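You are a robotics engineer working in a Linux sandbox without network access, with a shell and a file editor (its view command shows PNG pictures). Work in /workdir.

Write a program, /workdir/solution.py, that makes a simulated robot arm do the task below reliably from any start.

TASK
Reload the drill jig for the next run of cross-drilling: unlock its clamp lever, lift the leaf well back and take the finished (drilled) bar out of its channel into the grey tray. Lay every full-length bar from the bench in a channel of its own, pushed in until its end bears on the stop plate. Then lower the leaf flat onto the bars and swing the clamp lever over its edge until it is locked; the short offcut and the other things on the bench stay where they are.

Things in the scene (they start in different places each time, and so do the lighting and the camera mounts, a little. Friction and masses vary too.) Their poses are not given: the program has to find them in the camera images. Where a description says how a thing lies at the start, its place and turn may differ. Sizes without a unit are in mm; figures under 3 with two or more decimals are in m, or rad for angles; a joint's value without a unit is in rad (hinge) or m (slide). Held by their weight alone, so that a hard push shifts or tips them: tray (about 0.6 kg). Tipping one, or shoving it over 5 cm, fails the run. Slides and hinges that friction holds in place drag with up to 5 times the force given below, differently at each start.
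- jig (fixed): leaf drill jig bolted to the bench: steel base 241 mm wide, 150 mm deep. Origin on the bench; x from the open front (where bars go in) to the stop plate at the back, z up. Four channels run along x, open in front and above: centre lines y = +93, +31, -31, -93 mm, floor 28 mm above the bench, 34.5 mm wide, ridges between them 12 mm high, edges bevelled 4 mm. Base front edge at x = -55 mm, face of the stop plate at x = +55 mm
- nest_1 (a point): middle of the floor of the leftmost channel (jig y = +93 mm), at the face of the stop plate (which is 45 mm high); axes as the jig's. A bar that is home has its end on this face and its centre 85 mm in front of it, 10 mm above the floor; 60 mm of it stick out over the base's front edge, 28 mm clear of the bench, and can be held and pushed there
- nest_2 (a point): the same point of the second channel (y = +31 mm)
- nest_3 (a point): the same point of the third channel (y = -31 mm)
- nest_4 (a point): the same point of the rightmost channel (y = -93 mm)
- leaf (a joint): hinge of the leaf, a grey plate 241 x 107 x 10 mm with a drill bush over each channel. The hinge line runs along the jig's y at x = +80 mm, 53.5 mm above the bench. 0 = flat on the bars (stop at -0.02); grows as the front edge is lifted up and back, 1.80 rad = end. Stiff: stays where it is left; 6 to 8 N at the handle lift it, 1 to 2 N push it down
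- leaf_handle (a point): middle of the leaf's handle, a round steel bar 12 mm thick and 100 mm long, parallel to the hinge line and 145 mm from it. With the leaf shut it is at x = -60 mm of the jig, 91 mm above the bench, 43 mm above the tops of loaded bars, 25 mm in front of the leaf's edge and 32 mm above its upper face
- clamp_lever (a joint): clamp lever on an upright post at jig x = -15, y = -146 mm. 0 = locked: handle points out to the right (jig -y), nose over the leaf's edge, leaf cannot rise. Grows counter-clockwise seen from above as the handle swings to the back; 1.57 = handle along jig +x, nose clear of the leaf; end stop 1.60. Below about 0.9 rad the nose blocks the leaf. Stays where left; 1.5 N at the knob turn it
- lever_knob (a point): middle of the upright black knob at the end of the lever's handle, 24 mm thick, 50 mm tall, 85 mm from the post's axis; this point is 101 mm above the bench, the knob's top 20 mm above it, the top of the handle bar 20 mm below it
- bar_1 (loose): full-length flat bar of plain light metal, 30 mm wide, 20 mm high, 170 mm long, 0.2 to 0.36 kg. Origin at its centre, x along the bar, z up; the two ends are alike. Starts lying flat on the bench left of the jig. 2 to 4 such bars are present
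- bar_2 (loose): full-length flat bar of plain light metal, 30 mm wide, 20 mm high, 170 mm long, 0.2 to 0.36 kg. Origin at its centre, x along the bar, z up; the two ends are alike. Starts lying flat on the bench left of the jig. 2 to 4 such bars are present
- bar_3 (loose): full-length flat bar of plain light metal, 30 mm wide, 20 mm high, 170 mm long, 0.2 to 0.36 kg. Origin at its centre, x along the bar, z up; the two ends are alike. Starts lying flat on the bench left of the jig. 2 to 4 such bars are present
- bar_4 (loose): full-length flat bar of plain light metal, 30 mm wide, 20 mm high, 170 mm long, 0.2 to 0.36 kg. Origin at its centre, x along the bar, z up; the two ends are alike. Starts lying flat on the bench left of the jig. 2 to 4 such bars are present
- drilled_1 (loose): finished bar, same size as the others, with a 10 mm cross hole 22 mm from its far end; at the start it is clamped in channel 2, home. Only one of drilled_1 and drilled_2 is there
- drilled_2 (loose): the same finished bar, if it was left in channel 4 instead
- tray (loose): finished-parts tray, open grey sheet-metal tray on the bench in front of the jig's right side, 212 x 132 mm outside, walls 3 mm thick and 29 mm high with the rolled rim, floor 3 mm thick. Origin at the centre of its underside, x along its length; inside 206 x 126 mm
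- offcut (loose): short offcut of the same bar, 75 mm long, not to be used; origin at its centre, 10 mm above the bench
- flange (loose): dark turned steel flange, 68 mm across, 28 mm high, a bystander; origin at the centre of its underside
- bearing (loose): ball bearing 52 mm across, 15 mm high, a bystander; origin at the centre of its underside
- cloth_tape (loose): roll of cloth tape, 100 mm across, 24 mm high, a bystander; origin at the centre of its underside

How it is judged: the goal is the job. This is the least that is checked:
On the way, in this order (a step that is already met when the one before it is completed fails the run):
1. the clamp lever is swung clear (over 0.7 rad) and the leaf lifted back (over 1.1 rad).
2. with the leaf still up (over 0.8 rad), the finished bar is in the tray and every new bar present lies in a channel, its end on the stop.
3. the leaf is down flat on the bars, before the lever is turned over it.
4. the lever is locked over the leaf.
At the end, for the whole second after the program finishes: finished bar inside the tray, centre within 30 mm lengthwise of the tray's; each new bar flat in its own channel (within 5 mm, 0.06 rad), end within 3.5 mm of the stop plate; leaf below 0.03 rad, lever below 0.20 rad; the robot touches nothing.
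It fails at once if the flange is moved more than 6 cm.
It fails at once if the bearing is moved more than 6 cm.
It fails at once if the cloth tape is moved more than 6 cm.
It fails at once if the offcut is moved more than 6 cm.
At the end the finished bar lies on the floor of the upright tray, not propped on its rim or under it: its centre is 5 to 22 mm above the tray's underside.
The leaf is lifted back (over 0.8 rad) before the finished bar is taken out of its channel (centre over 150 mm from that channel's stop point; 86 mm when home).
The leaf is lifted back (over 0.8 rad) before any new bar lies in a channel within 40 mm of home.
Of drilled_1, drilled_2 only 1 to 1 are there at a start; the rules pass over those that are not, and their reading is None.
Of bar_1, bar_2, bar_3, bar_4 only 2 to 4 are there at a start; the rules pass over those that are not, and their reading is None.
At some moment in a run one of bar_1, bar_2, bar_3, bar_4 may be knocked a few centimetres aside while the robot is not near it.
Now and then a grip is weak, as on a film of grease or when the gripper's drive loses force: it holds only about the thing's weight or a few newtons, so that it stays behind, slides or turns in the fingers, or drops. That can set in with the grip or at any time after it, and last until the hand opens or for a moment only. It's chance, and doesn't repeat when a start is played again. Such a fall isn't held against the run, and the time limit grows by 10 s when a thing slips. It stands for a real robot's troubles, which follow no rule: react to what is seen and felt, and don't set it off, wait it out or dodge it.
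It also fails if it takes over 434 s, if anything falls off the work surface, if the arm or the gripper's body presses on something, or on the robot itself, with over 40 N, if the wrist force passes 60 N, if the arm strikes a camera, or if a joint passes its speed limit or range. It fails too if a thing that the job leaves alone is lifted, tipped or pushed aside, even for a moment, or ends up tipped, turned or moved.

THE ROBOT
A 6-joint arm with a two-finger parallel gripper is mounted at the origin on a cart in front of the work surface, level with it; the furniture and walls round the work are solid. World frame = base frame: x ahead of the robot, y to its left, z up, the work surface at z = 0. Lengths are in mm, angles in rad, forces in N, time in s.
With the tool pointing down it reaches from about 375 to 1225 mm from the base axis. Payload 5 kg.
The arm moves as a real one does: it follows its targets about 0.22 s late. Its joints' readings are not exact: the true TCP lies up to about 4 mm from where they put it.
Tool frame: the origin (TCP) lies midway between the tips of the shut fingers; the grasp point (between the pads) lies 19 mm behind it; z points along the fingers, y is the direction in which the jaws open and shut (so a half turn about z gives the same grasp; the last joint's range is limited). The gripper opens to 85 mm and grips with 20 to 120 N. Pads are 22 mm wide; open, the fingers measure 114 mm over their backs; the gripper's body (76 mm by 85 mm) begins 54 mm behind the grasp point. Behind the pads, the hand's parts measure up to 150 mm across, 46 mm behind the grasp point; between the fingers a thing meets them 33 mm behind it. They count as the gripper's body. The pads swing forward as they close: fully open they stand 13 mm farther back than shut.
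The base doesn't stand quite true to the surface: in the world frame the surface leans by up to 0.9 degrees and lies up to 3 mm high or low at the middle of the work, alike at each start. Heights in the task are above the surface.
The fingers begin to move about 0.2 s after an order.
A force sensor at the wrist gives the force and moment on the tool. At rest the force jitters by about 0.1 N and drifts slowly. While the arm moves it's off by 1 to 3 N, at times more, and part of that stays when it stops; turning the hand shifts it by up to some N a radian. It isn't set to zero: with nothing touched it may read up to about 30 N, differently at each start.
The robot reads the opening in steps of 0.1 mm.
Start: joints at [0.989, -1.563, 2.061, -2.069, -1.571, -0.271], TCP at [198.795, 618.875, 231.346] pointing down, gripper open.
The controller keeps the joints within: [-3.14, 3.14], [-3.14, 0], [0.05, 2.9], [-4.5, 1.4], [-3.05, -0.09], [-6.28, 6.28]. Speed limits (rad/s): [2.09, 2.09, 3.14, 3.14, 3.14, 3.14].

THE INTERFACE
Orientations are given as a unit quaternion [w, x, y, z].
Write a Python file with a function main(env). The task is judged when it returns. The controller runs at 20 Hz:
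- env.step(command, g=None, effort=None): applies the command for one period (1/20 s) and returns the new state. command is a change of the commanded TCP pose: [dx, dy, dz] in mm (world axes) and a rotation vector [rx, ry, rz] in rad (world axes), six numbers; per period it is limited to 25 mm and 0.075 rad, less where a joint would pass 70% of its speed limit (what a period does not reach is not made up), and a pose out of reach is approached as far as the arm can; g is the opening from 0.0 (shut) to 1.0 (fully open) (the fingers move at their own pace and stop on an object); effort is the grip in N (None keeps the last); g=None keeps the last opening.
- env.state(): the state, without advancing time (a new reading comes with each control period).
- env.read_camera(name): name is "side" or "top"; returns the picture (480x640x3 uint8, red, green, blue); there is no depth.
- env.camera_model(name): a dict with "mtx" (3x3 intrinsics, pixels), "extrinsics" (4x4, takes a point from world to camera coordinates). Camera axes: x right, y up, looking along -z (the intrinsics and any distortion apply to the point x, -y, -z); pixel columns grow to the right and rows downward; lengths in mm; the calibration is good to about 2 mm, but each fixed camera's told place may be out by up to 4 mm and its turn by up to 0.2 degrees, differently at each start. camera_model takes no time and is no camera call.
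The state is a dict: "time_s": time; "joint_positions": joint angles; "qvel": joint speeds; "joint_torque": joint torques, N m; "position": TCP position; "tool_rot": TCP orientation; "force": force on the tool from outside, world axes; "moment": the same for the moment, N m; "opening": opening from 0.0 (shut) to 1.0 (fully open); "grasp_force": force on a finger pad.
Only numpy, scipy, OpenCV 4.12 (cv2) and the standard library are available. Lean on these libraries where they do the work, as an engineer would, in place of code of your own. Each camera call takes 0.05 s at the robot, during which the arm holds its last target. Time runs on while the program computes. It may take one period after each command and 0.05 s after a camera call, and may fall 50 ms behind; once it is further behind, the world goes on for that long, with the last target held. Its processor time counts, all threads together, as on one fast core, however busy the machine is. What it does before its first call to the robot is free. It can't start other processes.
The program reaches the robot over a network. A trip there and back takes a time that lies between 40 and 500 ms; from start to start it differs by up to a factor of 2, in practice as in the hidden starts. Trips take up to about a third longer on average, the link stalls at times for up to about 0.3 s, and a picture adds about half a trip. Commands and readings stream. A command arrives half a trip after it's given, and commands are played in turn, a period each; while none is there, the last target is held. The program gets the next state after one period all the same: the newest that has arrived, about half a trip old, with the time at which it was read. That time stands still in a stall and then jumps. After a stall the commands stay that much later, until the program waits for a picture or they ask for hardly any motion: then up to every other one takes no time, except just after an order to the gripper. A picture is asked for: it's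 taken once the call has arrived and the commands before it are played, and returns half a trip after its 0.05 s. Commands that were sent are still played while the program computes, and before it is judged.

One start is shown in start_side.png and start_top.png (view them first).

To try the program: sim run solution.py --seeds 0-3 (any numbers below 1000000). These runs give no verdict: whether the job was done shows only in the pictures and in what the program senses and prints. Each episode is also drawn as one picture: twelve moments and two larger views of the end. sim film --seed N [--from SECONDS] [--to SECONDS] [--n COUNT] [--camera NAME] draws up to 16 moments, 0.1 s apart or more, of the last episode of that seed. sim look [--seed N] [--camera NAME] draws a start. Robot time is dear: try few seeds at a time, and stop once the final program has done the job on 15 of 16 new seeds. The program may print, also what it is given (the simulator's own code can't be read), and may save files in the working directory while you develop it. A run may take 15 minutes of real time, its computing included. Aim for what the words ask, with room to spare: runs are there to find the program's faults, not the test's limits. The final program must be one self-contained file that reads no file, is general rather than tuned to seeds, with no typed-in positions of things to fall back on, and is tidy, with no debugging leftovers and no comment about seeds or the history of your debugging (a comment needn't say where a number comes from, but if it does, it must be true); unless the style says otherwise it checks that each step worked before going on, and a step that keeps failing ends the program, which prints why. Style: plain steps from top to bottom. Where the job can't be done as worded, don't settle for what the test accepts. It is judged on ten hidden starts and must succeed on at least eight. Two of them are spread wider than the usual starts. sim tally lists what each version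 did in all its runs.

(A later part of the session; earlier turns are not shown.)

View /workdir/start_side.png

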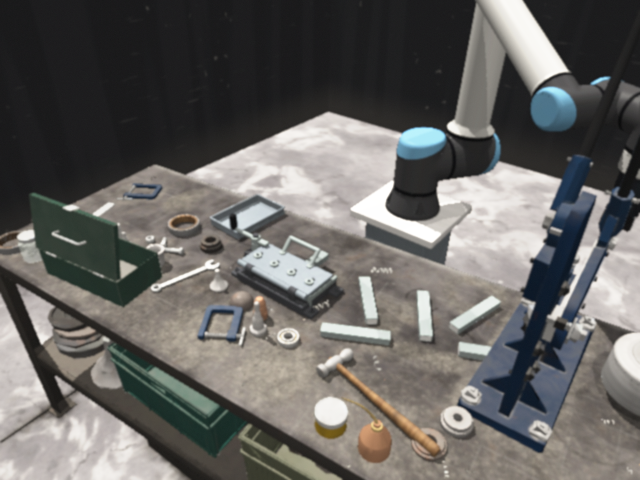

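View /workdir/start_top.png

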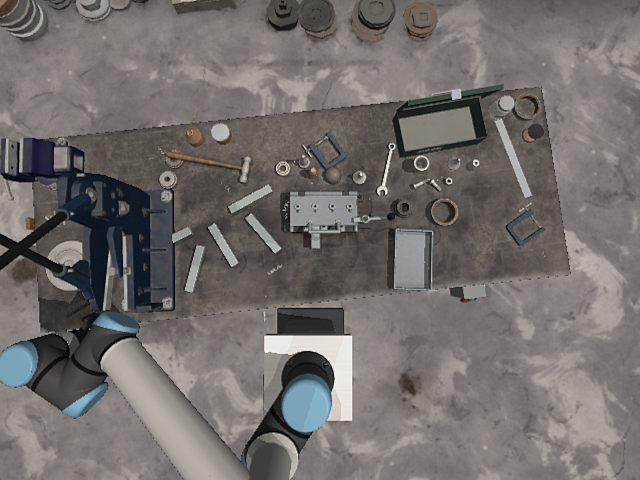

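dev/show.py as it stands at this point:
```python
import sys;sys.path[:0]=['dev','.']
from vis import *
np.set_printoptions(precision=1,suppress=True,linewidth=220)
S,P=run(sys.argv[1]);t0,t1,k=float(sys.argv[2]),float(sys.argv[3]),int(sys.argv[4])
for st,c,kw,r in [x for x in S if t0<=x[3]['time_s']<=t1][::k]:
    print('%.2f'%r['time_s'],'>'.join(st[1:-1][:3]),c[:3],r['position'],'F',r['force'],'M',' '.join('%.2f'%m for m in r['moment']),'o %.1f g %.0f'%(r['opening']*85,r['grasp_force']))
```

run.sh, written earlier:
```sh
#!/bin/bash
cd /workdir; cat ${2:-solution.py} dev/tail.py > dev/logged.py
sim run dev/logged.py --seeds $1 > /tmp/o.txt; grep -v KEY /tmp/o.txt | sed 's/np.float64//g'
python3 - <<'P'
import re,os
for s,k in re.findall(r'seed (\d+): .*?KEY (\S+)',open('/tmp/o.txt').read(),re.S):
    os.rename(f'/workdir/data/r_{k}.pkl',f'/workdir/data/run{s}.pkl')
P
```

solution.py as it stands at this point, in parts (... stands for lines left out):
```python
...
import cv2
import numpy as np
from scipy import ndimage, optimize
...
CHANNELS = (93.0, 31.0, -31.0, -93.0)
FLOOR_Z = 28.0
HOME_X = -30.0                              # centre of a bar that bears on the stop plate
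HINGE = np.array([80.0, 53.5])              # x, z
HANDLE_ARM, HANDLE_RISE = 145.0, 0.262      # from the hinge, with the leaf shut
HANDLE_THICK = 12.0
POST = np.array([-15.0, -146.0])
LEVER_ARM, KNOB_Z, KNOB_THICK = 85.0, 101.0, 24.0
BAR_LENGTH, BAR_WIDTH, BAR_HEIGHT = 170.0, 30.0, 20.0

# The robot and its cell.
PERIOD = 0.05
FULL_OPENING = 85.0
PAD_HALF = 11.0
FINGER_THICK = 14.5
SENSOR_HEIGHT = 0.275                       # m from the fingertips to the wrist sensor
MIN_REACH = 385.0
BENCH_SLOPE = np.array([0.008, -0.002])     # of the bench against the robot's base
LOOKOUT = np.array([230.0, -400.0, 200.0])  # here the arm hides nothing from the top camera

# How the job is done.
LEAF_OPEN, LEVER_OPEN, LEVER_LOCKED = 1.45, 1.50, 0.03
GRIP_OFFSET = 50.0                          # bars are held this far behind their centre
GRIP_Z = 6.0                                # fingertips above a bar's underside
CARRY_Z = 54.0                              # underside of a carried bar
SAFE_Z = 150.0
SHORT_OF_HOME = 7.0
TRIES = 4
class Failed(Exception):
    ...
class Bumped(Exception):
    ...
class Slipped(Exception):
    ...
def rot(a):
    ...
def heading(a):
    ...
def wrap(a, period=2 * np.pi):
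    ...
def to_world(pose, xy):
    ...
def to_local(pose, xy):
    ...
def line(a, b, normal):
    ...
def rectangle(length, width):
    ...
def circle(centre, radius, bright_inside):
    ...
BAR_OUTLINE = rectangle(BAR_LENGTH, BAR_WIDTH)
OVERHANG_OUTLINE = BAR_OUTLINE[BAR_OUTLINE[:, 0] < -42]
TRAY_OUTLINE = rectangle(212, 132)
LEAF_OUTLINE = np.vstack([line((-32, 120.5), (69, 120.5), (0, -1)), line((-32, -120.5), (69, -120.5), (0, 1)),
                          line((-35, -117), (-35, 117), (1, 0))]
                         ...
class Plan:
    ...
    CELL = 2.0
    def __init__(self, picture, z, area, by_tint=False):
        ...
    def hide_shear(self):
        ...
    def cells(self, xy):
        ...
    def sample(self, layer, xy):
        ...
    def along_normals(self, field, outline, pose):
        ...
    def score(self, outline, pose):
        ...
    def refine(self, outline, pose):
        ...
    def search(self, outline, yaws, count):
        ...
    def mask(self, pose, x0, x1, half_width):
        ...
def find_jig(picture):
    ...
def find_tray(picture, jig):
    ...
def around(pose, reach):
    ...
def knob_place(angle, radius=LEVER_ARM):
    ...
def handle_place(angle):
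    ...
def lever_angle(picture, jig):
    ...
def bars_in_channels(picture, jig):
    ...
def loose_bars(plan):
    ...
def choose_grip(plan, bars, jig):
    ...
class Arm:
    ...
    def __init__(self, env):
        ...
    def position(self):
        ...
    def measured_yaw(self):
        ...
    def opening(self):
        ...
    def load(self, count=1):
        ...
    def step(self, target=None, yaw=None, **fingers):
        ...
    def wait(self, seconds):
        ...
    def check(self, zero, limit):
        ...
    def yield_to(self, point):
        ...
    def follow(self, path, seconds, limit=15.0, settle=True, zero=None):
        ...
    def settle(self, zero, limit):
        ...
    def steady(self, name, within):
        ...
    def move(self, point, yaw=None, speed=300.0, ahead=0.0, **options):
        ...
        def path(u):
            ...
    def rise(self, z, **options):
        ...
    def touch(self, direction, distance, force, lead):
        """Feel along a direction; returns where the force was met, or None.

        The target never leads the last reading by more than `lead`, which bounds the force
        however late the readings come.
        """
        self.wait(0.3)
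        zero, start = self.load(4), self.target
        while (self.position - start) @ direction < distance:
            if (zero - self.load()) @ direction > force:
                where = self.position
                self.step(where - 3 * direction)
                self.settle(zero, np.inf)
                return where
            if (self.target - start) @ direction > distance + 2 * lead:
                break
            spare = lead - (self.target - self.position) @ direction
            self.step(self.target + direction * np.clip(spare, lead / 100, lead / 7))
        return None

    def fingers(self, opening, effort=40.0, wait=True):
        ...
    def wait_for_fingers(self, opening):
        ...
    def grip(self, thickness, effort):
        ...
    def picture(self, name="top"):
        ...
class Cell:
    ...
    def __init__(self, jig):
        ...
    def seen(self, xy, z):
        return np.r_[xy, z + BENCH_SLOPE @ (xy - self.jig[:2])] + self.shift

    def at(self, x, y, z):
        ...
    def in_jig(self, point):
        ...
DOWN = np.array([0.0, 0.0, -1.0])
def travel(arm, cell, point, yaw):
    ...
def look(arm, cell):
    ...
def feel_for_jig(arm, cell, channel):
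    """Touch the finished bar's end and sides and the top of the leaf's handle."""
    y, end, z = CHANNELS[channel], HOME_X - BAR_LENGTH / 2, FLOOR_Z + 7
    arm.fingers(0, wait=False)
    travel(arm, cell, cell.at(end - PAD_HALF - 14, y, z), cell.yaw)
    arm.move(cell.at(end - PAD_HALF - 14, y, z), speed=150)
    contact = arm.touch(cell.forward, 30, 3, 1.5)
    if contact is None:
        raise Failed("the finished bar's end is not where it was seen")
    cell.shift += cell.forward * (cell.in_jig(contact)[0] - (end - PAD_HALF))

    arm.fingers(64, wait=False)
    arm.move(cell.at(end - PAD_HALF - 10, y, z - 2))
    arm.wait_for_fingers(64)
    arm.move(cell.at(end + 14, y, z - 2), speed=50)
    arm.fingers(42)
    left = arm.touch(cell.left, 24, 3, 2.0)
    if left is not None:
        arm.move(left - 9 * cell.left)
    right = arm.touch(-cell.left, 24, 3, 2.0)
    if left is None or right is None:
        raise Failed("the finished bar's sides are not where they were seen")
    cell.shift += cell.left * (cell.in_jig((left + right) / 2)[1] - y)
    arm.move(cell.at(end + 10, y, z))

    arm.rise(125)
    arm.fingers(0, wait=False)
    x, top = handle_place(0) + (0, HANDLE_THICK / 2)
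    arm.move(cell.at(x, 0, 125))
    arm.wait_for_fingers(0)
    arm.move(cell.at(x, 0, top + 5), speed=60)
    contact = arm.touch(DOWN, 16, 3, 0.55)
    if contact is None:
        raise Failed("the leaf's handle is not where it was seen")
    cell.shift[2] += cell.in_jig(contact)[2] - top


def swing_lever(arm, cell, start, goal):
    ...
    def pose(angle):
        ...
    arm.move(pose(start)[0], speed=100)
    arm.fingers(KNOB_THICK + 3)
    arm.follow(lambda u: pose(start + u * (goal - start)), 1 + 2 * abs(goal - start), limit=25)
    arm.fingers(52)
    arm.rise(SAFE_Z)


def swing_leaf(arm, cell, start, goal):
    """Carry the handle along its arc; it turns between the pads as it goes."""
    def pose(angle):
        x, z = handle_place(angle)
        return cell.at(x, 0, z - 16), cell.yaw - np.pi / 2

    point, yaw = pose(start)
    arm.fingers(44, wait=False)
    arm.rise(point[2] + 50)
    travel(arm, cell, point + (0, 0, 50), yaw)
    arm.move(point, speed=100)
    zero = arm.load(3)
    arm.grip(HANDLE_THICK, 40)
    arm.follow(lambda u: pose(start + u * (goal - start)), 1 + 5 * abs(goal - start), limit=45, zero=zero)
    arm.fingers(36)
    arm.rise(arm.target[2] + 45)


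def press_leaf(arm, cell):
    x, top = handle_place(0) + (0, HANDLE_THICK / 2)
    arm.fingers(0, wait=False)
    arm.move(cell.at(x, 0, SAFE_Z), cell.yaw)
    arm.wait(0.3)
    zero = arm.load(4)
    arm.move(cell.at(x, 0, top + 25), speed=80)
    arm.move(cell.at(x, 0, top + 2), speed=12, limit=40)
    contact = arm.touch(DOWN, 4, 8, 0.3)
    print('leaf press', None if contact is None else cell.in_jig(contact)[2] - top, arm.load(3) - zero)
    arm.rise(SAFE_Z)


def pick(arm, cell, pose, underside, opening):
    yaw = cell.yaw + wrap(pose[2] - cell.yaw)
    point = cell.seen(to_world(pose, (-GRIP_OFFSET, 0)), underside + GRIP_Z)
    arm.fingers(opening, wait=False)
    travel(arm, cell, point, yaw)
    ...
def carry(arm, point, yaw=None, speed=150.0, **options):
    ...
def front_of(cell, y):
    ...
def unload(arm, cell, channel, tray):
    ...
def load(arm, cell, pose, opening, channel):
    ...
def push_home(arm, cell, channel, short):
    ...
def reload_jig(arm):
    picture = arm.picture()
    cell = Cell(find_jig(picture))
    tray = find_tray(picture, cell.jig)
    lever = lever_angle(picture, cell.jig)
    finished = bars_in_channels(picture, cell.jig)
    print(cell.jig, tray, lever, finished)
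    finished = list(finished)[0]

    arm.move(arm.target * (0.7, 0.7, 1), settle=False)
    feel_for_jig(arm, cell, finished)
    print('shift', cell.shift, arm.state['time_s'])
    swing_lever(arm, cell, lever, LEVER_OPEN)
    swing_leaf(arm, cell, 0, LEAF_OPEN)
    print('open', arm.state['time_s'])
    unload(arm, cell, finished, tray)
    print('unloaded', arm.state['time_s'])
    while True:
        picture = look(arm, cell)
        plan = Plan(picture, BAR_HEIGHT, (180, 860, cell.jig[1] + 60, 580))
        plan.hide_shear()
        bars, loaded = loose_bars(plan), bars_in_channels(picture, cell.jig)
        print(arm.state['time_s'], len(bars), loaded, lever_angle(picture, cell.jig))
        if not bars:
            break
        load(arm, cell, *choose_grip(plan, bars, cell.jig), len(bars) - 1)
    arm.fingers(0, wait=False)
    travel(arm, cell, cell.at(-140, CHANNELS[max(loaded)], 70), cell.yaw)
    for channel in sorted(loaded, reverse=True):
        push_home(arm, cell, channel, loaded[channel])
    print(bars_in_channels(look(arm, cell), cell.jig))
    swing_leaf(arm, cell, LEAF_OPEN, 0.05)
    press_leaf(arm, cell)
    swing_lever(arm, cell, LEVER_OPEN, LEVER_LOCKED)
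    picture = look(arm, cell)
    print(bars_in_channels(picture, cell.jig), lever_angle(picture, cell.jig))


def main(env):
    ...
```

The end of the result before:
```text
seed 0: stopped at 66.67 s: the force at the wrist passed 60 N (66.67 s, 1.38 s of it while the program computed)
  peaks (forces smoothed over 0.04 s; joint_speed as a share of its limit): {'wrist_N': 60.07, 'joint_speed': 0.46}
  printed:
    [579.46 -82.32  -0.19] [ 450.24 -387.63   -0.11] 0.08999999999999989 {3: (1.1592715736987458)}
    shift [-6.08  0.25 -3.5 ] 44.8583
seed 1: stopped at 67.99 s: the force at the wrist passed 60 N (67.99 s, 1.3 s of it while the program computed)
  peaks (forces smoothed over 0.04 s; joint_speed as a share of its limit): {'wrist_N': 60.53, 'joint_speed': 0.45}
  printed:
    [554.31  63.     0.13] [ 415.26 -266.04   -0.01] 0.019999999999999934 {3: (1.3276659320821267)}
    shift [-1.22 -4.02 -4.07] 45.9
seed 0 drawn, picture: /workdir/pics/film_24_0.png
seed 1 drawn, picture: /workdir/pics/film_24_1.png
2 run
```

```bash
cd /workdir; python3 dev/show.py 0 58 68 4; python3 dev/show.py 1 60 68 4;python3 dev/show.py 1 0 60 20
```

```text
58.03 swing_leaf:516>travel:446>move:365 [ 582.3 -190.9  150. ] [ 608.2 -236.9  150. ] F [ 5.   3.2 -8.4] M 0.01 -0.10 -0.01 o 44.0 g 0
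58.18 swing_leaf:516>travel:446>move:365 [ 569.9 -168.9  150. ] [ 604.2 -229.9  150. ] F [ 3.6  2.7 -7.8] M 0.01 -0.09 -0.01 o 44.0 g 0
58.42 swing_leaf:516>travel:446>move:365 [ 557.1 -146.2  150. ] [ 594.3 -212.2  150. ] F [ 3.6  2.4 -7.7] M 0.01 -0.08 -0.01 o 44.0 g 0
58.53 swing_leaf:516>travel:446>move:365 [ 544.7 -124.2  150. ] [ 588.8 -202.3  150.1] F [ 2.6  1.6 -9.2] M 0.02 -0.08 -0.00 o 44.0 g 0
58.80 swing_leaf:516>travel:446>move:365 [ 533.6 -104.6  150. ] [ 573.2 -174.5  150.1] F [ 3.2  1.7 -7.4] M 0.04 -0.05 0.01 o 44.0 g 0
58.98 swing_leaf:516>travel:446>move:365 [524.6 -88.5 150. ] [ 562.2 -154.9  150.1] F [ 2.4  2.1 -8.5] M 0.04 -0.03 0.01 o 44.0 g 0
59.23 swing_leaf:516>travel:446>move:365 [518.2 -77.1 150. ] [ 546.2 -126.5  150.1] F [ 3.1  2.6 -8.4] M 0.08 -0.00 0.02 o 44.0 g 0
59.43 swing_leaf:516>travel:446>move:365 [514.9 -71.2 150. ] [ 535.7 -107.9  150.1] F [ 2.7  1.1 -9.3] M 0.07 -0.01 0.02 o 44.0 g 0
59.63 swing_leaf:517>move:365>follow:326 [514.5 -70.5 148.8] [526.8 -92.2 150.1] F [ 2.4  1.9 -9. ] M 0.10 0.02 0.02 o 44.0 g 0
59.83 swing_leaf:517>move:365>follow:326 [514.5 -70.5 139.3] [519.9 -80.1 150. ] F [ 1.9  1.1 -8.6] M 0.11 0.01 0.02 o 44.0 g 0
60.04 swing_leaf:517>move:365>follow:326 [514.5 -70.5 122.7] [515.9 -72.9 150. ] F [ 2.4  1.9 -9.5] M 0.12 0.02 0.03 o 44.0 g 0
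60.21 swing_leaf:517>move:365>follow:326 [514.5 -70.5 103.1] [514.8 -71.1 149. ] F [ 2.2  2.5 -8.4] M 0.11 0.02 0.03 o 44.0 g 0
60.43 swing_leaf:517>move:365>follow:326 [514.5 -70.5  85.4] [514.6 -70.6 140.6] F [ 2.3  2.1 -8.6] M 0.10 0.01 0.02 o 44.0 g 0
60.59 swing_leaf:517>move:365>follow:326 [514.5 -70.5  73.8] [514.6 -70.6 129.4] F [ 2.2  1.5 -9.3] M 0.09 0.01 0.03 o 44.0 g 0
60.84 swing_leaf:517>move:365>follow:329 [514.5 -70.5  71.1] [514.6 -70.6 106.6] F [ 2.8  1.8 -8.7] M 0.09 0.02 0.02 o 44.0 g 0
61.01 swing_leaf:517>move:365>follow:329 [514.5 -70.5  71.1] [514.6 -70.5  91.6] F [ 3.   0.9 -8.8] M 0.09 -0.00 0.03 o 44.0 g 0
61.23 swing_leaf:517>move:365>follow:329 [514.5 -70.5  71.1] [514.4 -70.5  77.5] F [ 2.3  1.8 -9.1] M 0.09 0.01 0.02 o 44.0 g 0
61.43 swing_leaf:517>move:365>follow:329 [514.5 -70.5  71.1] [514.4 -70.5  72.2] F [ 1.7  1.5 -8.5] M 0.10 0.01 0.02 o 44.0 g 0
61.62 swing_leaf:519>grip:405>fingers:395 [514.5 -70.5  71.1] [514.4 -70.5  71.3] F [ 2.2  2.  -9.1] M 0.10 0.01 0.03 o 44.0 g 0
61.79 swing_leaf:519>grip:405>fingers:395 [514.5 -70.5  71.1] [514.4 -70.5  71.1] F [ 2.   2.1 -9.1] M 0.10 0.02 0.03 o 44.0 g 0
62.00 swing_leaf:519>grip:405>fingers:395 [514.5 -70.5  71.1] [514.4 -70.5  71.1] F [ 2.2  2.2 -9.1] M 0.11 0.02 0.03 o 44.0 g 0
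62.19 swing_leaf:519>grip:405>fingers:395 [514.5 -70.5  71.1] [514.4 -70.5  71.1] F [ 2.1  2.2 -9.2] M 0.11 0.01 0.03 o 32.1 g 0
62.40 swing_leaf:519>grip:405>fingers:395 [514.5 -70.5  71.1] [514.2 -70.4  70.9] F [-3.   2.5 -4.7] M 0.20 1.44 0.02 o 10.6 g 46
62.63 swing_leaf:519>grip:405>fingers:395 [514.5 -70.5  71.1] [514.2 -70.4  70.9] F [-3.1  2.3 -5.2] M 0.23 1.46 0.03 o 10.6 g 46
62.81 swing_leaf:519>grip:405>fingers:395 [514.5 -70.5  71.1] [514.2 -70.4  70.9] F [-3.1  2.4 -5.4] M 0.22 1.45 0.02 o 10.6 g 46
62.99 swing_leaf:520>follow:326 [514.5 -70.5  71.4] [514.2 -70.4  70.9] F [-3.2  2.4 -5.2] M 0.22 1.46 0.02 o 10.6 g 46
63.23 swing_leaf:520>follow:326 [514.8 -70.5  72.2] [514.2 -70.4  70.9] F [-3.1  2.3 -5.2] M 0.23 1.46 0.02 o 10.6 g 46
63.42 swing_leaf:520>follow:326 [515.2 -70.6  73.7] [514.1 -70.4  71. ] F [-1.9  1.9 -7.5] M 0.06 1.14 0.02 o 10.6 g 45
63.61 swing_leaf:520>follow:326 [515.8 -70.7  75.7] [514.1 -70.4  71.1] F [  2.7  -0.4 -17.2] M -0.50 -0.10 0.02 o 10.6 g 44
63.80 swing_leaf:520>follow:326 [516.5 -70.9  78.3] [514.3 -70.4  71.8] F [  3.2  -0.4 -18. ] M -0.54 -0.13 0.01 o 10.6 g 44
64.00 swing_leaf:520>follow:326 [517.6 -71.1  81.4] [514.6 -70.5  73.1] F [  2.4  -0.7 -18. ] M -0.55 -0.02 0.02 o 10.6 g 44
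64.20 swing_leaf:520>follow:326 [518.8 -71.3  85. ] [515.1 -70.5  75. ] F [  2.4  -1.  -18.6] M -0.60 0.06 0.01 o 10.6 g 44
64.38 swing_leaf:520>follow:326 [520.4 -71.7  89. ] [515.7 -70.7  77.2] F [  2.1  -1.1 -18.9] M -0.66 0.17 0.02 o 10.6 g 44
64.61 swing_leaf:520>follow:326 [522.3 -72.   93.5] [516.7 -70.9  80.4] F [  2.5  -1.4 -20.6] M -0.73 0.33 0.02 o 10.6 g 44
64.84 swing_leaf:520>follow:326 [524.5 -72.5  98.3] [518.  -71.1  84.2] F [  1.8  -1.5 -21.5] M -0.77 0.66 0.02 o 10.6 g 44
65.03 swing_leaf:520>follow:326 [527.1 -73.  103.4] [519.3 -71.4  87.8] F [ -0.1  -1.7 -20.8] M -0.75 1.12 0.03 o 10.6 g 43
65.13 swing_leaf:520>follow:326 [530.2 -73.6 108.7] [520.2 -71.5  90.1] F [ -1.7  -1.6 -20.4] M -0.71 1.50 0.03 o 10.6 g 43
65.41 swing_leaf:520>follow:326 [533.6 -74.2 114.2] [522.8 -72.   96.3] F [ -5.4  -1.2 -18.5] M -0.65 2.60 0.05 o 10.6 g 43
65.57 swing_leaf:520>follow:326 [537.5 -75.  119.9] [524.6 -72.4 100.2] F [ -8.6  -1.1 -15.9] M -0.60 3.47 0.06 o 10.6 g 43
65.78 swing_leaf:520>follow:326 [541.8 -75.8 125.6] [527.3 -72.9 105.5] F [-13.5  -0.8 -12.8] M -0.46 4.97 0.06 o 10.6 g 43
66.04 swing_leaf:520>follow:326 [546.5 -76.8 131.2] [530.8 -73.6 111.6] F [-20.7   0.   -8.5] M -0.22 6.84 0.08 o 10.6 g 44
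66.24 swing_leaf:520>follow:326 [551.7 -77.8 136.8] [533.5 -74.1 116.1] F [-29.    1.2  -1.7] M 0.13 8.97 0.09 o 10.6 g 44
66.42 swing_leaf:520>follow:326 [557.2 -78.9 142.1] [536.8 -74.8 121. ] F [-37.7   3.3   5.8] M 0.59 11.55 0.10 o 10.6 g 45
60.04 swing_leaf:516>travel:446>move:365 [530.8  17.6 150. ] [592.7 -37.6 150.1] F [-1.3 -5.3 -2.1] M -0.01 0.04 -0.07 o 44.0 g 0
60.22 swing_leaf:516>travel:446>move:365 [515.4  31.4 150. ] [576.4 -22.9 150.1] F [-1.6 -5.6 -2.3] M 0.00 0.03 -0.07 o 44.0 g 0
60.43 swing_leaf:516>travel:446>move:365 [503.6  42.  150. ] [555.6  -4.3 150.1] F [-1.4 -5.5 -4.1] M 0.01 0.04 -0.05 o 44.0 g 0
60.59 swing_leaf:516>travel:446>move:365 [496.1  48.7 150. ] [541.    8.8 150.1] F [-2.7 -4.5 -2.3] M 0.02 0.04 -0.04 o 44.0 g 0
60.85 swing_leaf:516>travel:446>move:365 [493.6  50.9 150. ] [519.8  27.6 150.1] F [-1.4 -5.1 -0.8] M 0.03 0.03 -0.02 o 44.0 g 0
61.00 swing_leaf:517>move:365>follow:326 [493.6  50.9 145.1] [509.9  36.5 150.1] F [-1.3 -3.4 -2.1] M 0.02 0.04 -0.01 o 44.0 g 0
61.25 swing_leaf:517>move:365>follow:326 [493.6  50.9 131.6] [498.5  46.6 150. ] F [-1.4 -3.7 -2.4] M 0.04 0.04 -0.01 o 44.0 g 0
61.44 swing_leaf:517>move:365>follow:326 [493.6  50.9 112.8] [494.7  49.9 149.9] F [-1.  -4.1 -2.3] M 0.03 0.03 -0.01 o 44.0 g 0
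61.64 swing_leaf:517>move:365>follow:326 [493.6  50.9  93.3] [493.9  50.8 146.2] F [-1.6 -3.7 -2. ] M 0.02 0.02 -0.01 o 44.0 g 0
61.83 swing_leaf:517>move:365>follow:326 [493.6  50.9  78.1] [493.8  50.9 135.7] F [-0.1 -3.7 -1.5] M 0.01 0.01 -0.00 o 44.0 g 0
62.02 swing_leaf:517>move:365>follow:326 [493.6  50.9  70.8] [493.8  50.9 119.7] F [-0.6 -4.1 -2.1] M 0.01 0.01 -0.01 o 44.0 g 0
62.23 swing_leaf:517>move:365>follow:329 [493.6  50.9  70.5] [493.8  50.9 100. ] F [-1.4 -4.  -3.2] M 0.01 0.01 -0.00 o 44.0 g 0
62.43 swing_leaf:517>move:365>follow:329 [493.6  50.9  70.5] [493.7  50.9  83.7] F [-1.  -3.2 -3.8] M 0.01 0.01 -0.00 o 44.0 g 0
62.62 swing_leaf:517>move:365>follow:329 [493.6  50.9  70.5] [493.6  50.9  74.5] F [-0.9 -3.5 -3.1] M 0.01 0.01 -0.00 o 44.0 g 0
62.84 swing_leaf:517>move:365>follow:329 [493.6  50.9  70.5] [493.5  51.   71.1] F [-0.5 -3.7 -2.6] M 0.01 0.00 -0.00 o 44.0 g 0
63.03 swing_leaf:519>grip:405>fingers:395 [493.6  50.9  70.5] [493.6  50.9  70.6] F [-0.7 -3.8 -2.5] M 0.01 0.01 -0.00 o 44.0 g 0
63.24 swing_leaf:519>grip:405>fingers:395 [493.6  50.9  70.5] [493.6  51.   70.5] F [-0.4 -3.8 -2.5] M 0.02 0.01 -0.00 o 44.0 g 0
63.42 swing_leaf:519>grip:405>fingers:395 [493.6  50.9  70.5] [493.6  51.   70.5] F [-0.8 -3.7 -2.6] M 0.02 0.00 -0.00 o 44.0 g 0
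63.54 swing_leaf:519>grip:405>fingers:395 [493.6  50.9  70.5] [493.6  50.9  70.5] F [-0.5 -3.8 -2.7] M 0.02 -0.00 -0.00 o 27.0 g 0
63.83 swing_leaf:519>grip:405>fingers:395 [493.6  50.9  70.5] [493.4  50.9  70.4] F [-4.5 -4.7  0.6] M -0.22 1.06 -0.04 o 10.6 g 45
64.03 swing_leaf:519>grip:405>fingers:395 [493.6  50.9  70.5] [493.4  50.9  70.4] F [-4.4 -4.7  0.5] M -0.21 1.05 -0.03 o 10.6 g 45
64.22 swing_leaf:520>follow:326 [493.6  51.   70.6] [493.4  50.9  70.5] F [-4.4 -4.9  0.5] M -0.21 1.06 -0.03 o 10.6 g 45
64.44 swing_leaf:520>follow:326 [493.8  51.   71.2] [493.4  50.9  70.4] F [-4.5 -4.7  0.7] M -0.21 1.06 -0.03 o 10.6 g 45
64.64 swing_leaf:520>follow:326 [494.1  51.   72.4] [493.4  50.9  70.5] F [-4.2 -4.8  0.1] M -0.22 1.00 -0.03 o 10.6 g 45
64.83 swing_leaf:520>follow:326 [494.6  51.1  74.1] [493.4  50.9  70.5] F [-0.7 -5.5 -6.8] M -0.46 0.01 -0.04 o 10.6 g 45
64.99 swing_leaf:520>follow:326 [495.3  51.2  76.4] [493.4  51.   70.9] F [  2.7  -6.1 -13. ] M -0.65 -0.91 -0.04 o 10.6 g 44
65.25 swing_leaf:520>follow:326 [496.2  51.3  79.2] [493.8  51.   72.3] F [  2.1  -6.  -13.3] M -0.70 -0.73 -0.03 o 10.6 g 44
65.43 swing_leaf:520>follow:326 [497.3  51.5  82.6] [494.   51.1  73.4] F [  2.4  -6.  -13.8] M -0.74 -0.76 -0.05 o 10.6 g 44
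65.62 swing_leaf:520>follow:326 [498.8  51.6  86.4] [494.5  51.2  75.2] F [  2.6  -6.2 -14.1] M -0.83 -0.69 -0.05 o 10.6 g 44
65.84 swing_leaf:520>follow:326 [500.5  51.9  90.6] [495.4  51.3  78. ] F [  1.7  -6.8 -15.4] M -0.96 -0.60 -0.05 o 10.6 g 44
66.03 swing_leaf:520>follow:326 [502.6  52.2  95.3] [496.3  51.4  80.9] F [  2.5  -8.  -17.2] M -1.10 -0.49 -0.04 o 10.6 g 43
66.22 swing_leaf:520>follow:326 [505.   52.5 100.2] [497.5  51.6  84.4] F [  1.   -8.  -16.9] M -1.21 -0.19 -0.04 o 10.6 g 43
66.42 swing_leaf:520>follow:326 [507.9  52.9 105.5] [499.   51.8  88.4] F [  0.1  -7.9 -15.2] M -1.36 0.26 -0.04 o 10.6 g 43
66.62 swing_leaf:520>follow:326 [511.1  53.3 110.9] [500.8  52.   92.7] F [ -3.1  -8.6 -15.2] M -1.56 0.92 -0.02 o 10.6 g 43
66.84 swing_leaf:520>follow:326 [514.8  53.8 116.5] [503.1  52.4  97.9] F [ -7.   -9.8 -13.5] M -1.79 1.94 -0.01 o 10.6 g 43
67.02 swing_leaf:520>follow:326 [518.9  54.4 122.2] [505.3  52.7 102.2] F [-10.6 -11.  -11.6] M -2.07 3.03 -0.00 o 10.6 g 43
67.22 swing_leaf:520>follow:326 [523.5  55.  127.8] [508.1  53.1 107.4] F [-15.2 -11.9  -6.9] M -2.36 4.48 0.01 o 10.6 g 43
67.34 swing_leaf:520>follow:326 [528.5  55.7 133.4] [510.   53.3 110.8] F [-20.  -13.1  -5.1] M -2.59 5.70 0.02 o 10.6 g 43
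67.64 swing_leaf:520>follow:326 [533.9  56.4 138.9] [515.4  54.1 119. ] F [-35.1 -14.3   6.4] M -3.10 9.53 0.04 o 10.6 g 44
0.45 picture:412 [198.8 618.9 231.3] [198.8 618.9 231.3] F [ 0.7 -5.2 -2.1] M -0.05 0.02 -0.05 o 85.0 g 0
2.75 move:365>follow:326 [139.5 434.3 231.3] [177.8 552.2 232.1] F [ 0.8 -5.  -0.3] M 0.00 -0.00 -0.07 o 85.0 g 0
3.73 feel_for_jig:460>travel:446>move:365 [219.2 316.5 210.3] [149.7 416.2 228.6] F [ 0.9 -4.  -2.8] M -0.00 0.07 -0.06 o 34.7 g 0
4.64 feel_for_jig:460>travel:446>move:365 [382.7  42.  165. ] [287.4 256.6 197.5] F [ 2.8 -5.3 -1.8] M 0.03 0.01 -0.08 o 0.0 g 0
5.75 feel_for_jig:461>move:365>follow:326 [428.  -47.9 138.9] [414.3 -23.5 154.3] F [ 0.  -3.5 -3. ] M -0.09 0.01 -0.08 o 0.0 g 0
6.75 feel_for_jig:461>move:365>follow:326 [428.  -47.9  34.2] [428.4 -48.1  93.1] F [ 0.1 -5.3 -1.7] M -0.03 0.06 -0.09 o 0.0 g 0
7.75 feel_for_jig:462>touch:377>wait:304 [428.  -47.9  34.2] [428.  -47.9  34.3] F [-0.6 -5.4 -1.9] M -0.03 0.04 -0.09 o 0.0 g 0
8.72 feel_for_jig:462>touch:388 [430.4 -47.6  34.2] [429.1 -47.7  34.2] F [-0.7 -5.2 -2.2] M -0.02 0.04 -0.09 o 0.0 g 0
9.68 feel_for_jig:462>touch:388 [432.6 -47.3  34.2] [431.2 -47.4  34.2] F [-0.5 -5.1 -2. ] M -0.02 0.05 -0.09 o 0.0 g 0
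10.73 feel_for_jig:462>touch:388 [434.9 -46.9  34.2] [433.5 -47.1  34.2] F [-0.5 -5.3 -2.3] M -0.02 0.05 -0.09 o 0.0 g 0
11.75 feel_for_jig:462>touch:388 [437.2 -46.6  34.2] [435.9 -46.8  34.2] F [-0.3 -5.3 -2.4] M -0.02 0.05 -0.09 o 0.0 g 0
12.72 feel_for_jig:462>touch:388 [439.2 -46.4  34.2] [437.8 -46.6  34.2] F [-0.8 -5.3 -1.7] M -0.03 0.05 -0.09 o 0.0 g 0
13.74 feel_for_jig:462>touch:388 [441.6 -46.   34.2] [440.1 -46.2  34.1] F [-4.5 -6.   0.8] M -0.25 1.21 -0.08 o 0.0 g 2
14.75 feel_for_jig:468>move:365>follow:326 [434.8 -47.   33.5] [437.3 -46.6  34.1] F [-0.3 -5.1 -2.4] M -0.02 0.06 -0.09 o 0.0 g 0
15.73 feel_for_jig:470>move:365>follow:326 [430.4 -47.5  32.2] [430.3 -47.6  32.3] F [-0.4 -5.1 -2.6] M -0.03 0.06 -0.08 o 64.0 g 0
16.74 feel_for_jig:470>move:365>follow:326 [464.7 -42.9  32.5] [441.9 -46.   32.3] F [-0.7 -4.4 -2. ] M -0.03 0.07 -0.09 o 64.0 g 0
17.69 feel_for_jig:471>fingers:395>wait_for_fingers:400 [464.9 -42.9  32.5] [464.9 -42.9  32.5] F [-0.4 -4.9 -2.5] M -0.02 0.05 -0.08 o 64.0 g 0
18.71 feel_for_jig:472>touch:388 [464.8 -41.8  32.5] [464.9 -42.9  32.5] F [-0.6 -5.2 -2.3] M -0.03 0.05 -0.08 o 42.0 g 0
19.74 feel_for_jig:472>touch:388 [464.4 -38.9  32.5] [464.6 -40.7  32.5] F [-1.2 -6.3 -2.2] M -0.20 0.21 -0.11 o 42.0 g 0
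20.74 feel_for_jig:472>touch:388 [463.9 -35.6  32.5] [464.1 -37.4  32.5] F [-1.1 -6.3 -2.1] M -0.19 0.21 -0.11 o 42.0 g 0
21.72 feel_for_jig:472>touch:383>settle:335 [464.4 -39.7  32.5] [464.3 -38.7  32.5] F [-0.6 -5.5 -1.9] M -0.04 0.04 -0.09 o 42.0 g 0
22.71 feel_for_jig:474>move:365>follow:329 [465.2 -45.7  32.5] [465.1 -45.2  32.5] F [-0.6 -5.  -2.2] M -0.03 0.05 -0.08 o 42.0 g 0
23.70 feel_for_jig:475>touch:388 [465.5 -48.1  32.5] [465.3 -46.2  32.5] F [-0.3 -4.7 -2.3] M -0.02 0.06 -0.08 o 42.0 g 0
24.72 feel_for_jig:475>touch:388 [466.  -51.4  32.5] [465.7 -49.5  32.5] F [-0.6 -4.4 -2.3] M 0.02 0.11 -0.07 o 42.0 g 0
25.72 feel_for_jig:475>touch:388 [466.4 -54.3  32.5] [466.1 -52.5  32.5] F [-0.4 -4.7 -2.5] M 0.03 0.12 -0.08 o 42.0 g 0
26.72 feel_for_jig:475>touch:388 [466.7 -57.2  32.5] [466.4 -55.3  32.4] F [-1.2 -4.6 -2.4] M 0.11 0.24 -0.07 o 42.0 g 0
27.64 feel_for_jig:475>touch:383>settle:335 [466.1 -53.7  32.4] [466.4 -57.3  32.2] F [-4.   6.   2.7] M 3.26 1.07 0.06 o 42.0 g 6
28.74 feel_for_jig:479>move:365>follow:329 [461.5 -47.2  34.5] [462.9 -49.2  33.8] F [-0.7 -4.9 -2.2] M -0.00 0.07 -0.09 o 42.0 g 0
29.75 feel_for_jig:481>rise:369>move:365 [461.5 -47.2 125. ] [461.5 -47.3  55.3] F [-0.4 -5.  -2.6] M -0.02 0.05 -0.09 o 42.0 g 0
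30.72 feel_for_jig:484>move:365>follow:326 [467.5 -28.7 124.9] [461.5 -47.2 125. ] F [-0.1 -4.6 -2.4] M -0.02 0.05 -0.08 o 42.0 g 0
31.73 feel_for_jig:484>move:365>follow:329 [493.6  50.9 124.5] [490.1  39.2 124.7] F [-1.1 -4.9 -1.1] M 0.10 0.01 -0.09 o 0.0 g 0
32.72 feel_for_jig:486>move:365>follow:326 [493.6  50.9 101.9] [493.6  50.9 124. ] F [-0.8 -5.3 -1.6] M -0.04 0.04 -0.09 o 0.0 g 0
33.72 feel_for_jig:487>touch:377>wait:304 [493.6  50.9 101.6] [493.6  50.9 101.6] F [-0.5 -5.2 -2.2] M -0.03 0.05 -0.09 o 0.0 g 0
34.72 feel_for_jig:487>touch:388 [493.6  50.9 100.6] [493.6  51.  101.1] F [-0.7 -5.3 -2.2] M -0.03 0.04 -0.09 o 0.0 g 0
35.72 feel_for_jig:487>touch:388 [493.6  50.9  99.8] [493.6  50.9 100.3] F [-0.8 -5.2 -1.8] M -0.03 0.04 -0.09 o 0.0 g 0
36.69 feel_for_jig:487>touch:388 [493.6  50.9  98.9] [493.6  50.9  99.5] F [-0.7 -5.5 -1.8] M -0.03 0.05 -0.08 o 0.0 g 0
37.73 feel_for_jig:487>touch:388 [493.6  50.9  98.1] [493.6  50.9  98.6] F [-0.5 -5.1 -2.2] M -0.03 0.05 -0.08 o 0.0 g 0
38.72 feel_for_jig:487>touch:388 [493.6  50.9  97.3] [493.6  50.9  97.8] F [-0.3 -5.1 -2. ] M -0.03 0.05 -0.09 o 0.0 g 0
39.72 feel_for_jig:487>touch:388 [493.6  50.9  96.5] [493.6  50.9  97. ] F [-0.3 -5.  -2. ] M -0.03 0.04 -0.08 o 0.0 g 0
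40.72 feel_for_jig:487>touch:388 [493.6  50.9  95.7] [493.6  51.   96.2] F [-0.3 -4.9 -2.1] M -0.03 0.04 -0.08 o 0.0 g 0
41.73 feel_for_jig:487>touch:388 [493.6  50.9  94.8] [493.6  50.9  95.3] F [-0.7 -5.  -1.8] M -0.03 0.05 -0.08 o 0.0 g 0
42.74 feel_for_jig:487>touch:388 [493.6  50.9  94. ] [493.6  50.9  94.5] F [-0.6 -4.9 -1.9] M -0.03 0.04 -0.09 o 0.0 g 0
43.73 feel_for_jig:487>touch:388 [493.6  50.9  93.1] [493.6  50.9  93.7] F [-0.6 -5.2 -2.4] M -0.02 0.05 -0.08 o 0.0 g 0
44.72 feel_for_jig:487>touch:388 [493.6  50.9  92.3] [493.6  51.   92.8] F [-0.5 -5.2 -2.6] M -0.03 0.05 -0.08 o 0.0 g 0
45.72 feel_for_jig:487>touch:383>settle:335 [493.6  50.9  95.5] [493.6  50.9  93.5] F [-0.5 -5.8 -2.4] M -0.03 0.05 -0.10 o 0.0 g 0
46.74 swing_lever:499>travel:446>move:365 [496.4  42.8 150. ] [493.6  50.9 115.1] F [-0.2 -7.2 -2.6] M -0.02 0.05 -0.09 o 41.8 g 0
47.74 swing_lever:499>travel:446>move:365 [535.9 -71.1 150. ] [507.9  10.3 150. ] F [-1.7 -3.  -1.6] M 0.01 0.05 -0.08 o 52.0 g 0
48.73 swing_lever:499>travel:446>move:365 [ 570.1 -169.7  150. ] [ 553.1 -120.   150.1] F [-1.  -5.2 -2.7] M -0.00 0.02 -0.04 o 52.0 g 0
49.73 swing_lever:500>move:365>follow:326 [ 570.8 -171.7   93.1] [ 570.9 -171.7  142.7] F [-0.7 -4.6 -1.8] M 0.01 0.01 -0.01 o 52.0 g 0
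50.73 swing_lever:501>fingers:393 [ 570.8 -171.7   91.5] [ 570.8 -171.7   91.7] F [-1.1 -4.  -1.4] M 0.00 0.01 -0.01 o 52.0 g 0
51.73 swing_lever:502>follow:326 [ 572.  -171.5   91.5] [ 570.9 -171.7   91.6] F [ 1.  -3.3 -2.3] M 0.15 -0.55 -0.00 o 27.0 g 1
52.62 swing_lever:502>follow:326 [ 597.2 -163.    91.7] [ 575.6 -170.8   91.5] F [-6.2 -5.1  1.1] M -0.11 1.40 -0.02 o 27.0 g 2
53.72 swing_lever:502>follow:326 [ 631.  -130.9   91.9] [ 607.2 -156.8   91.8] F [-4.3 -6.3  0.1] M -0.80 1.20 -0.04 o 27.0 g 3
54.74 swing_lever:502>follow:326 [642.6 -92.9  91.9] [ 636.8 -118.7   92.1] F [-2.8 -9.4 -0.6] M -1.25 0.73 -0.08 o 27.0 g 2
55.73 swing_lever:502>follow:329>settle:335 [642.6 -82.4  91.9] [642.7 -87.   92. ] F [-3.6 -9.9 -0.6] M -1.34 0.76 -0.11 o 27.0 g 2
56.72 swing_lever:503>fingers:395>wait_for_fingers:400 [642.6 -82.4  91.9] [642.5 -82.7  92. ] F [-3.4 -9.6 -0.2] M -1.36 0.85 -0.12 o 27.0 g 2
57.72 swing_lever:504>rise:369>move:365 [642.6 -82.4 150. ] [642.4 -82.3  99.9] F [ 0.2 -4.2 -2.4] M -0.02 0.05 -0.08 o 52.0 g 0
58.73 swing_leaf:516>travel:446>move:365 [636.9 -77.3 150. ] [642.6 -82.4 150. ] F [-0.3 -5.  -2.5] M -0.02 0.05 -0.08 o 52.0 g 0
59.67 swing_leaf:516>travel:446>move:365 [558.4  -7.  150. ] [621.3 -63.3 150. ] F [-0.3 -4.  -1.6] M -0.04 0.02 -0.08 o 44.0 g 0
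```

```bash
cd /workdir; python3 - <<'E'
s=open('solution.py').read()
a=s.index('def swing_leaf');b=s.index('def press_leaf')
s=s[:a]+'''def swing_leaf(arm, cell, start, goal):
    """Carry the handle along its arc, giving way to any force that does not turn the leaf."""
    def tip_place(angle):
        x, z = handle_place(angle)      # the handle rolls between the pads while they bear its load
        return cell.at(x, 0, z - 17 + HANDLE_THICK / 2 * min(angle, 0.8))

    arm.fingers(44, wait=False)
    arm.rise(tip_place(start)[2] + 50)
    travel(arm, cell, tip_place(start) + (0, 0, 50), cell.yaw - np.pi / 2)
    arm.move(tip_place(start), speed=100)
    zero = arm.load(3)
    arm.grip(HANDLE_THICK, 40)
    angle, rate, give = start, 0.0, np.zeros(3)
    while abs(goal - angle) > 0.002:
        push = arm.load(2) - zero
        x, _, z = cell.in_jig(arm.position) + (0, 0, 14) - (HINGE[0], 0, HINGE[1])
        outward = (x * cell.forward - z * DOWN) / np.hypot(x, z)
        binding = outward * (push @ outward) + cell.left * (push @ cell.left)
        give += PERIOD * np.array([0.06, 0.06, 0.012]) * binding
        allowed = 0.22 * np.clip(1.25 - np.linalg.norm(binding) / 14, 0.1, 1)
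        rate = min(allowed, rate + 0.004, 0.03 + 1.5 * abs(goal - angle))
        angle += np.sign(goal - angle) * rate * PERIOD
        arm.step(tip_place(angle) + give)
        arm.check(zero, 48)
    arm.wait(0.6)
    print('leaf give', give)
    arm.fingers(36)
    arm.rise(arm.target[2] + 45, limit=48)


'''+s[b:]
s=s.replace("SENSOR_HEIGHT = 0.275 ","SENSOR_HEIGHT = 0.29  ")
s=s.replace("BENCH_SLOPE = np.array([0.008, -0.002])     # of the bench against the robot's base","BENCH_PLANE = np.array([0.008, -0.002, -7.7])   # the bench against the robot's base: z = a x + b y + c")
s=s.replace("z + BENCH_SLOPE @ (xy - self.jig[:2])]","z + BENCH_PLANE @ np.r_[xy, 1]]")
s=s.replace("top + 5), speed=60","top + 4.5), speed=60").replace("LEAF_OPEN, 0.05)","LEAF_OPEN, 0.07)")
s=s.replace('''        zero, start = self.load(4), self.target
''','''        zero, start = self.load(4), self.target
        sag = (self.target - self.position) @ direction
''').replace("spare = lead - (self","spare = lead + sag - (self")
s=s.replace("    contact = arm.touch(DOWN, 4, 8, 0.3)","    contact = arm.touch(DOWN, 4, 8, 0.35)").replace("top + 2), speed=12","top + 1.2), speed=12")
open('solution.py','w').write(s)
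E
dev/run.sh 0-1
```

```text
seed 0: ran (150.76 s, 2.84 s of it while the program computed)
  peaks (forces smoothed over 0.04 s; joint_speed as a share of its limit): {'wrist_N': 24.87, 'joint_speed': 0.61}
  printed:
    [579.46 -82.32  -0.19] [ 450.24 -387.63   -0.11] 0.08999999999999989 {3: (1.1592715736987458)}
    shift [-6.08  0.29 -0.53] 40.2083
    leaf give [-2.41  0.39  2.18]
    open 79.1417
    tray touch 4.131205417829868
    unloaded 102.575
    104.875 3 {} 1.479999999999999
    lift [  0.48  -0.11 -11.1 ] 0.4697330155780452
    floor touch 0.3207086066393856
    137.6667 2 {2: (6.492422381669584)} 1.479999999999999
    Stopped: 15 N at [426. 222.  41.]
seed 1: ran (226.04 s, 4.4 s of it while the program computed)
  peaks (forces smoothed over 0.04 s; joint_speed as a share of its limit): {'wrist_N': 25.88, 'joint_speed': 0.54}
  printed:
    [554.31  63.     0.13] [ 415.26 -266.04   -0.01] 0.019999999999999934 {3: (1.3276659320821267)}
    shift [-1.22 -4.08 -0.7 ] 40.875
    leaf give [-2.25 -0.43  2.4 ]
    open 81.3917
    tray touch 4.008839057955463
    unloaded 105.0583
    107.4833 3 {} 1.489999999999999
    lift [  1.19   0.64 -13.4 ] -0.5560288909131476
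    floor touch 0.518073308002613
    141.0667 2 {2: (6.043843351368068)} 1.489999999999999
    lift [  0.69  -0.67 -10.6 ] -0.8538578709764584
    floor touch 1.2143189300455148
    177.3333 1 {1: (9.95899974797014), 2: (5.999717407885527)} 1.489999999999999
    lift [  0.56  -0.22 -11.03] -0.31368227742441296
    floor touch 0.532207985987398
    213.8417 1 {0: (8.869170728669573), 1: (10.1846175283263), 2: (6.024195840429954)} 1.489999999999999
    Stopped: 24 N at [453. 143.  10.]
seed 0 drawn, picture: /workdir/pics/film_26_0.png
seed 1 drawn, picture: /workdir/pics/film_26_1.png
2 run
```

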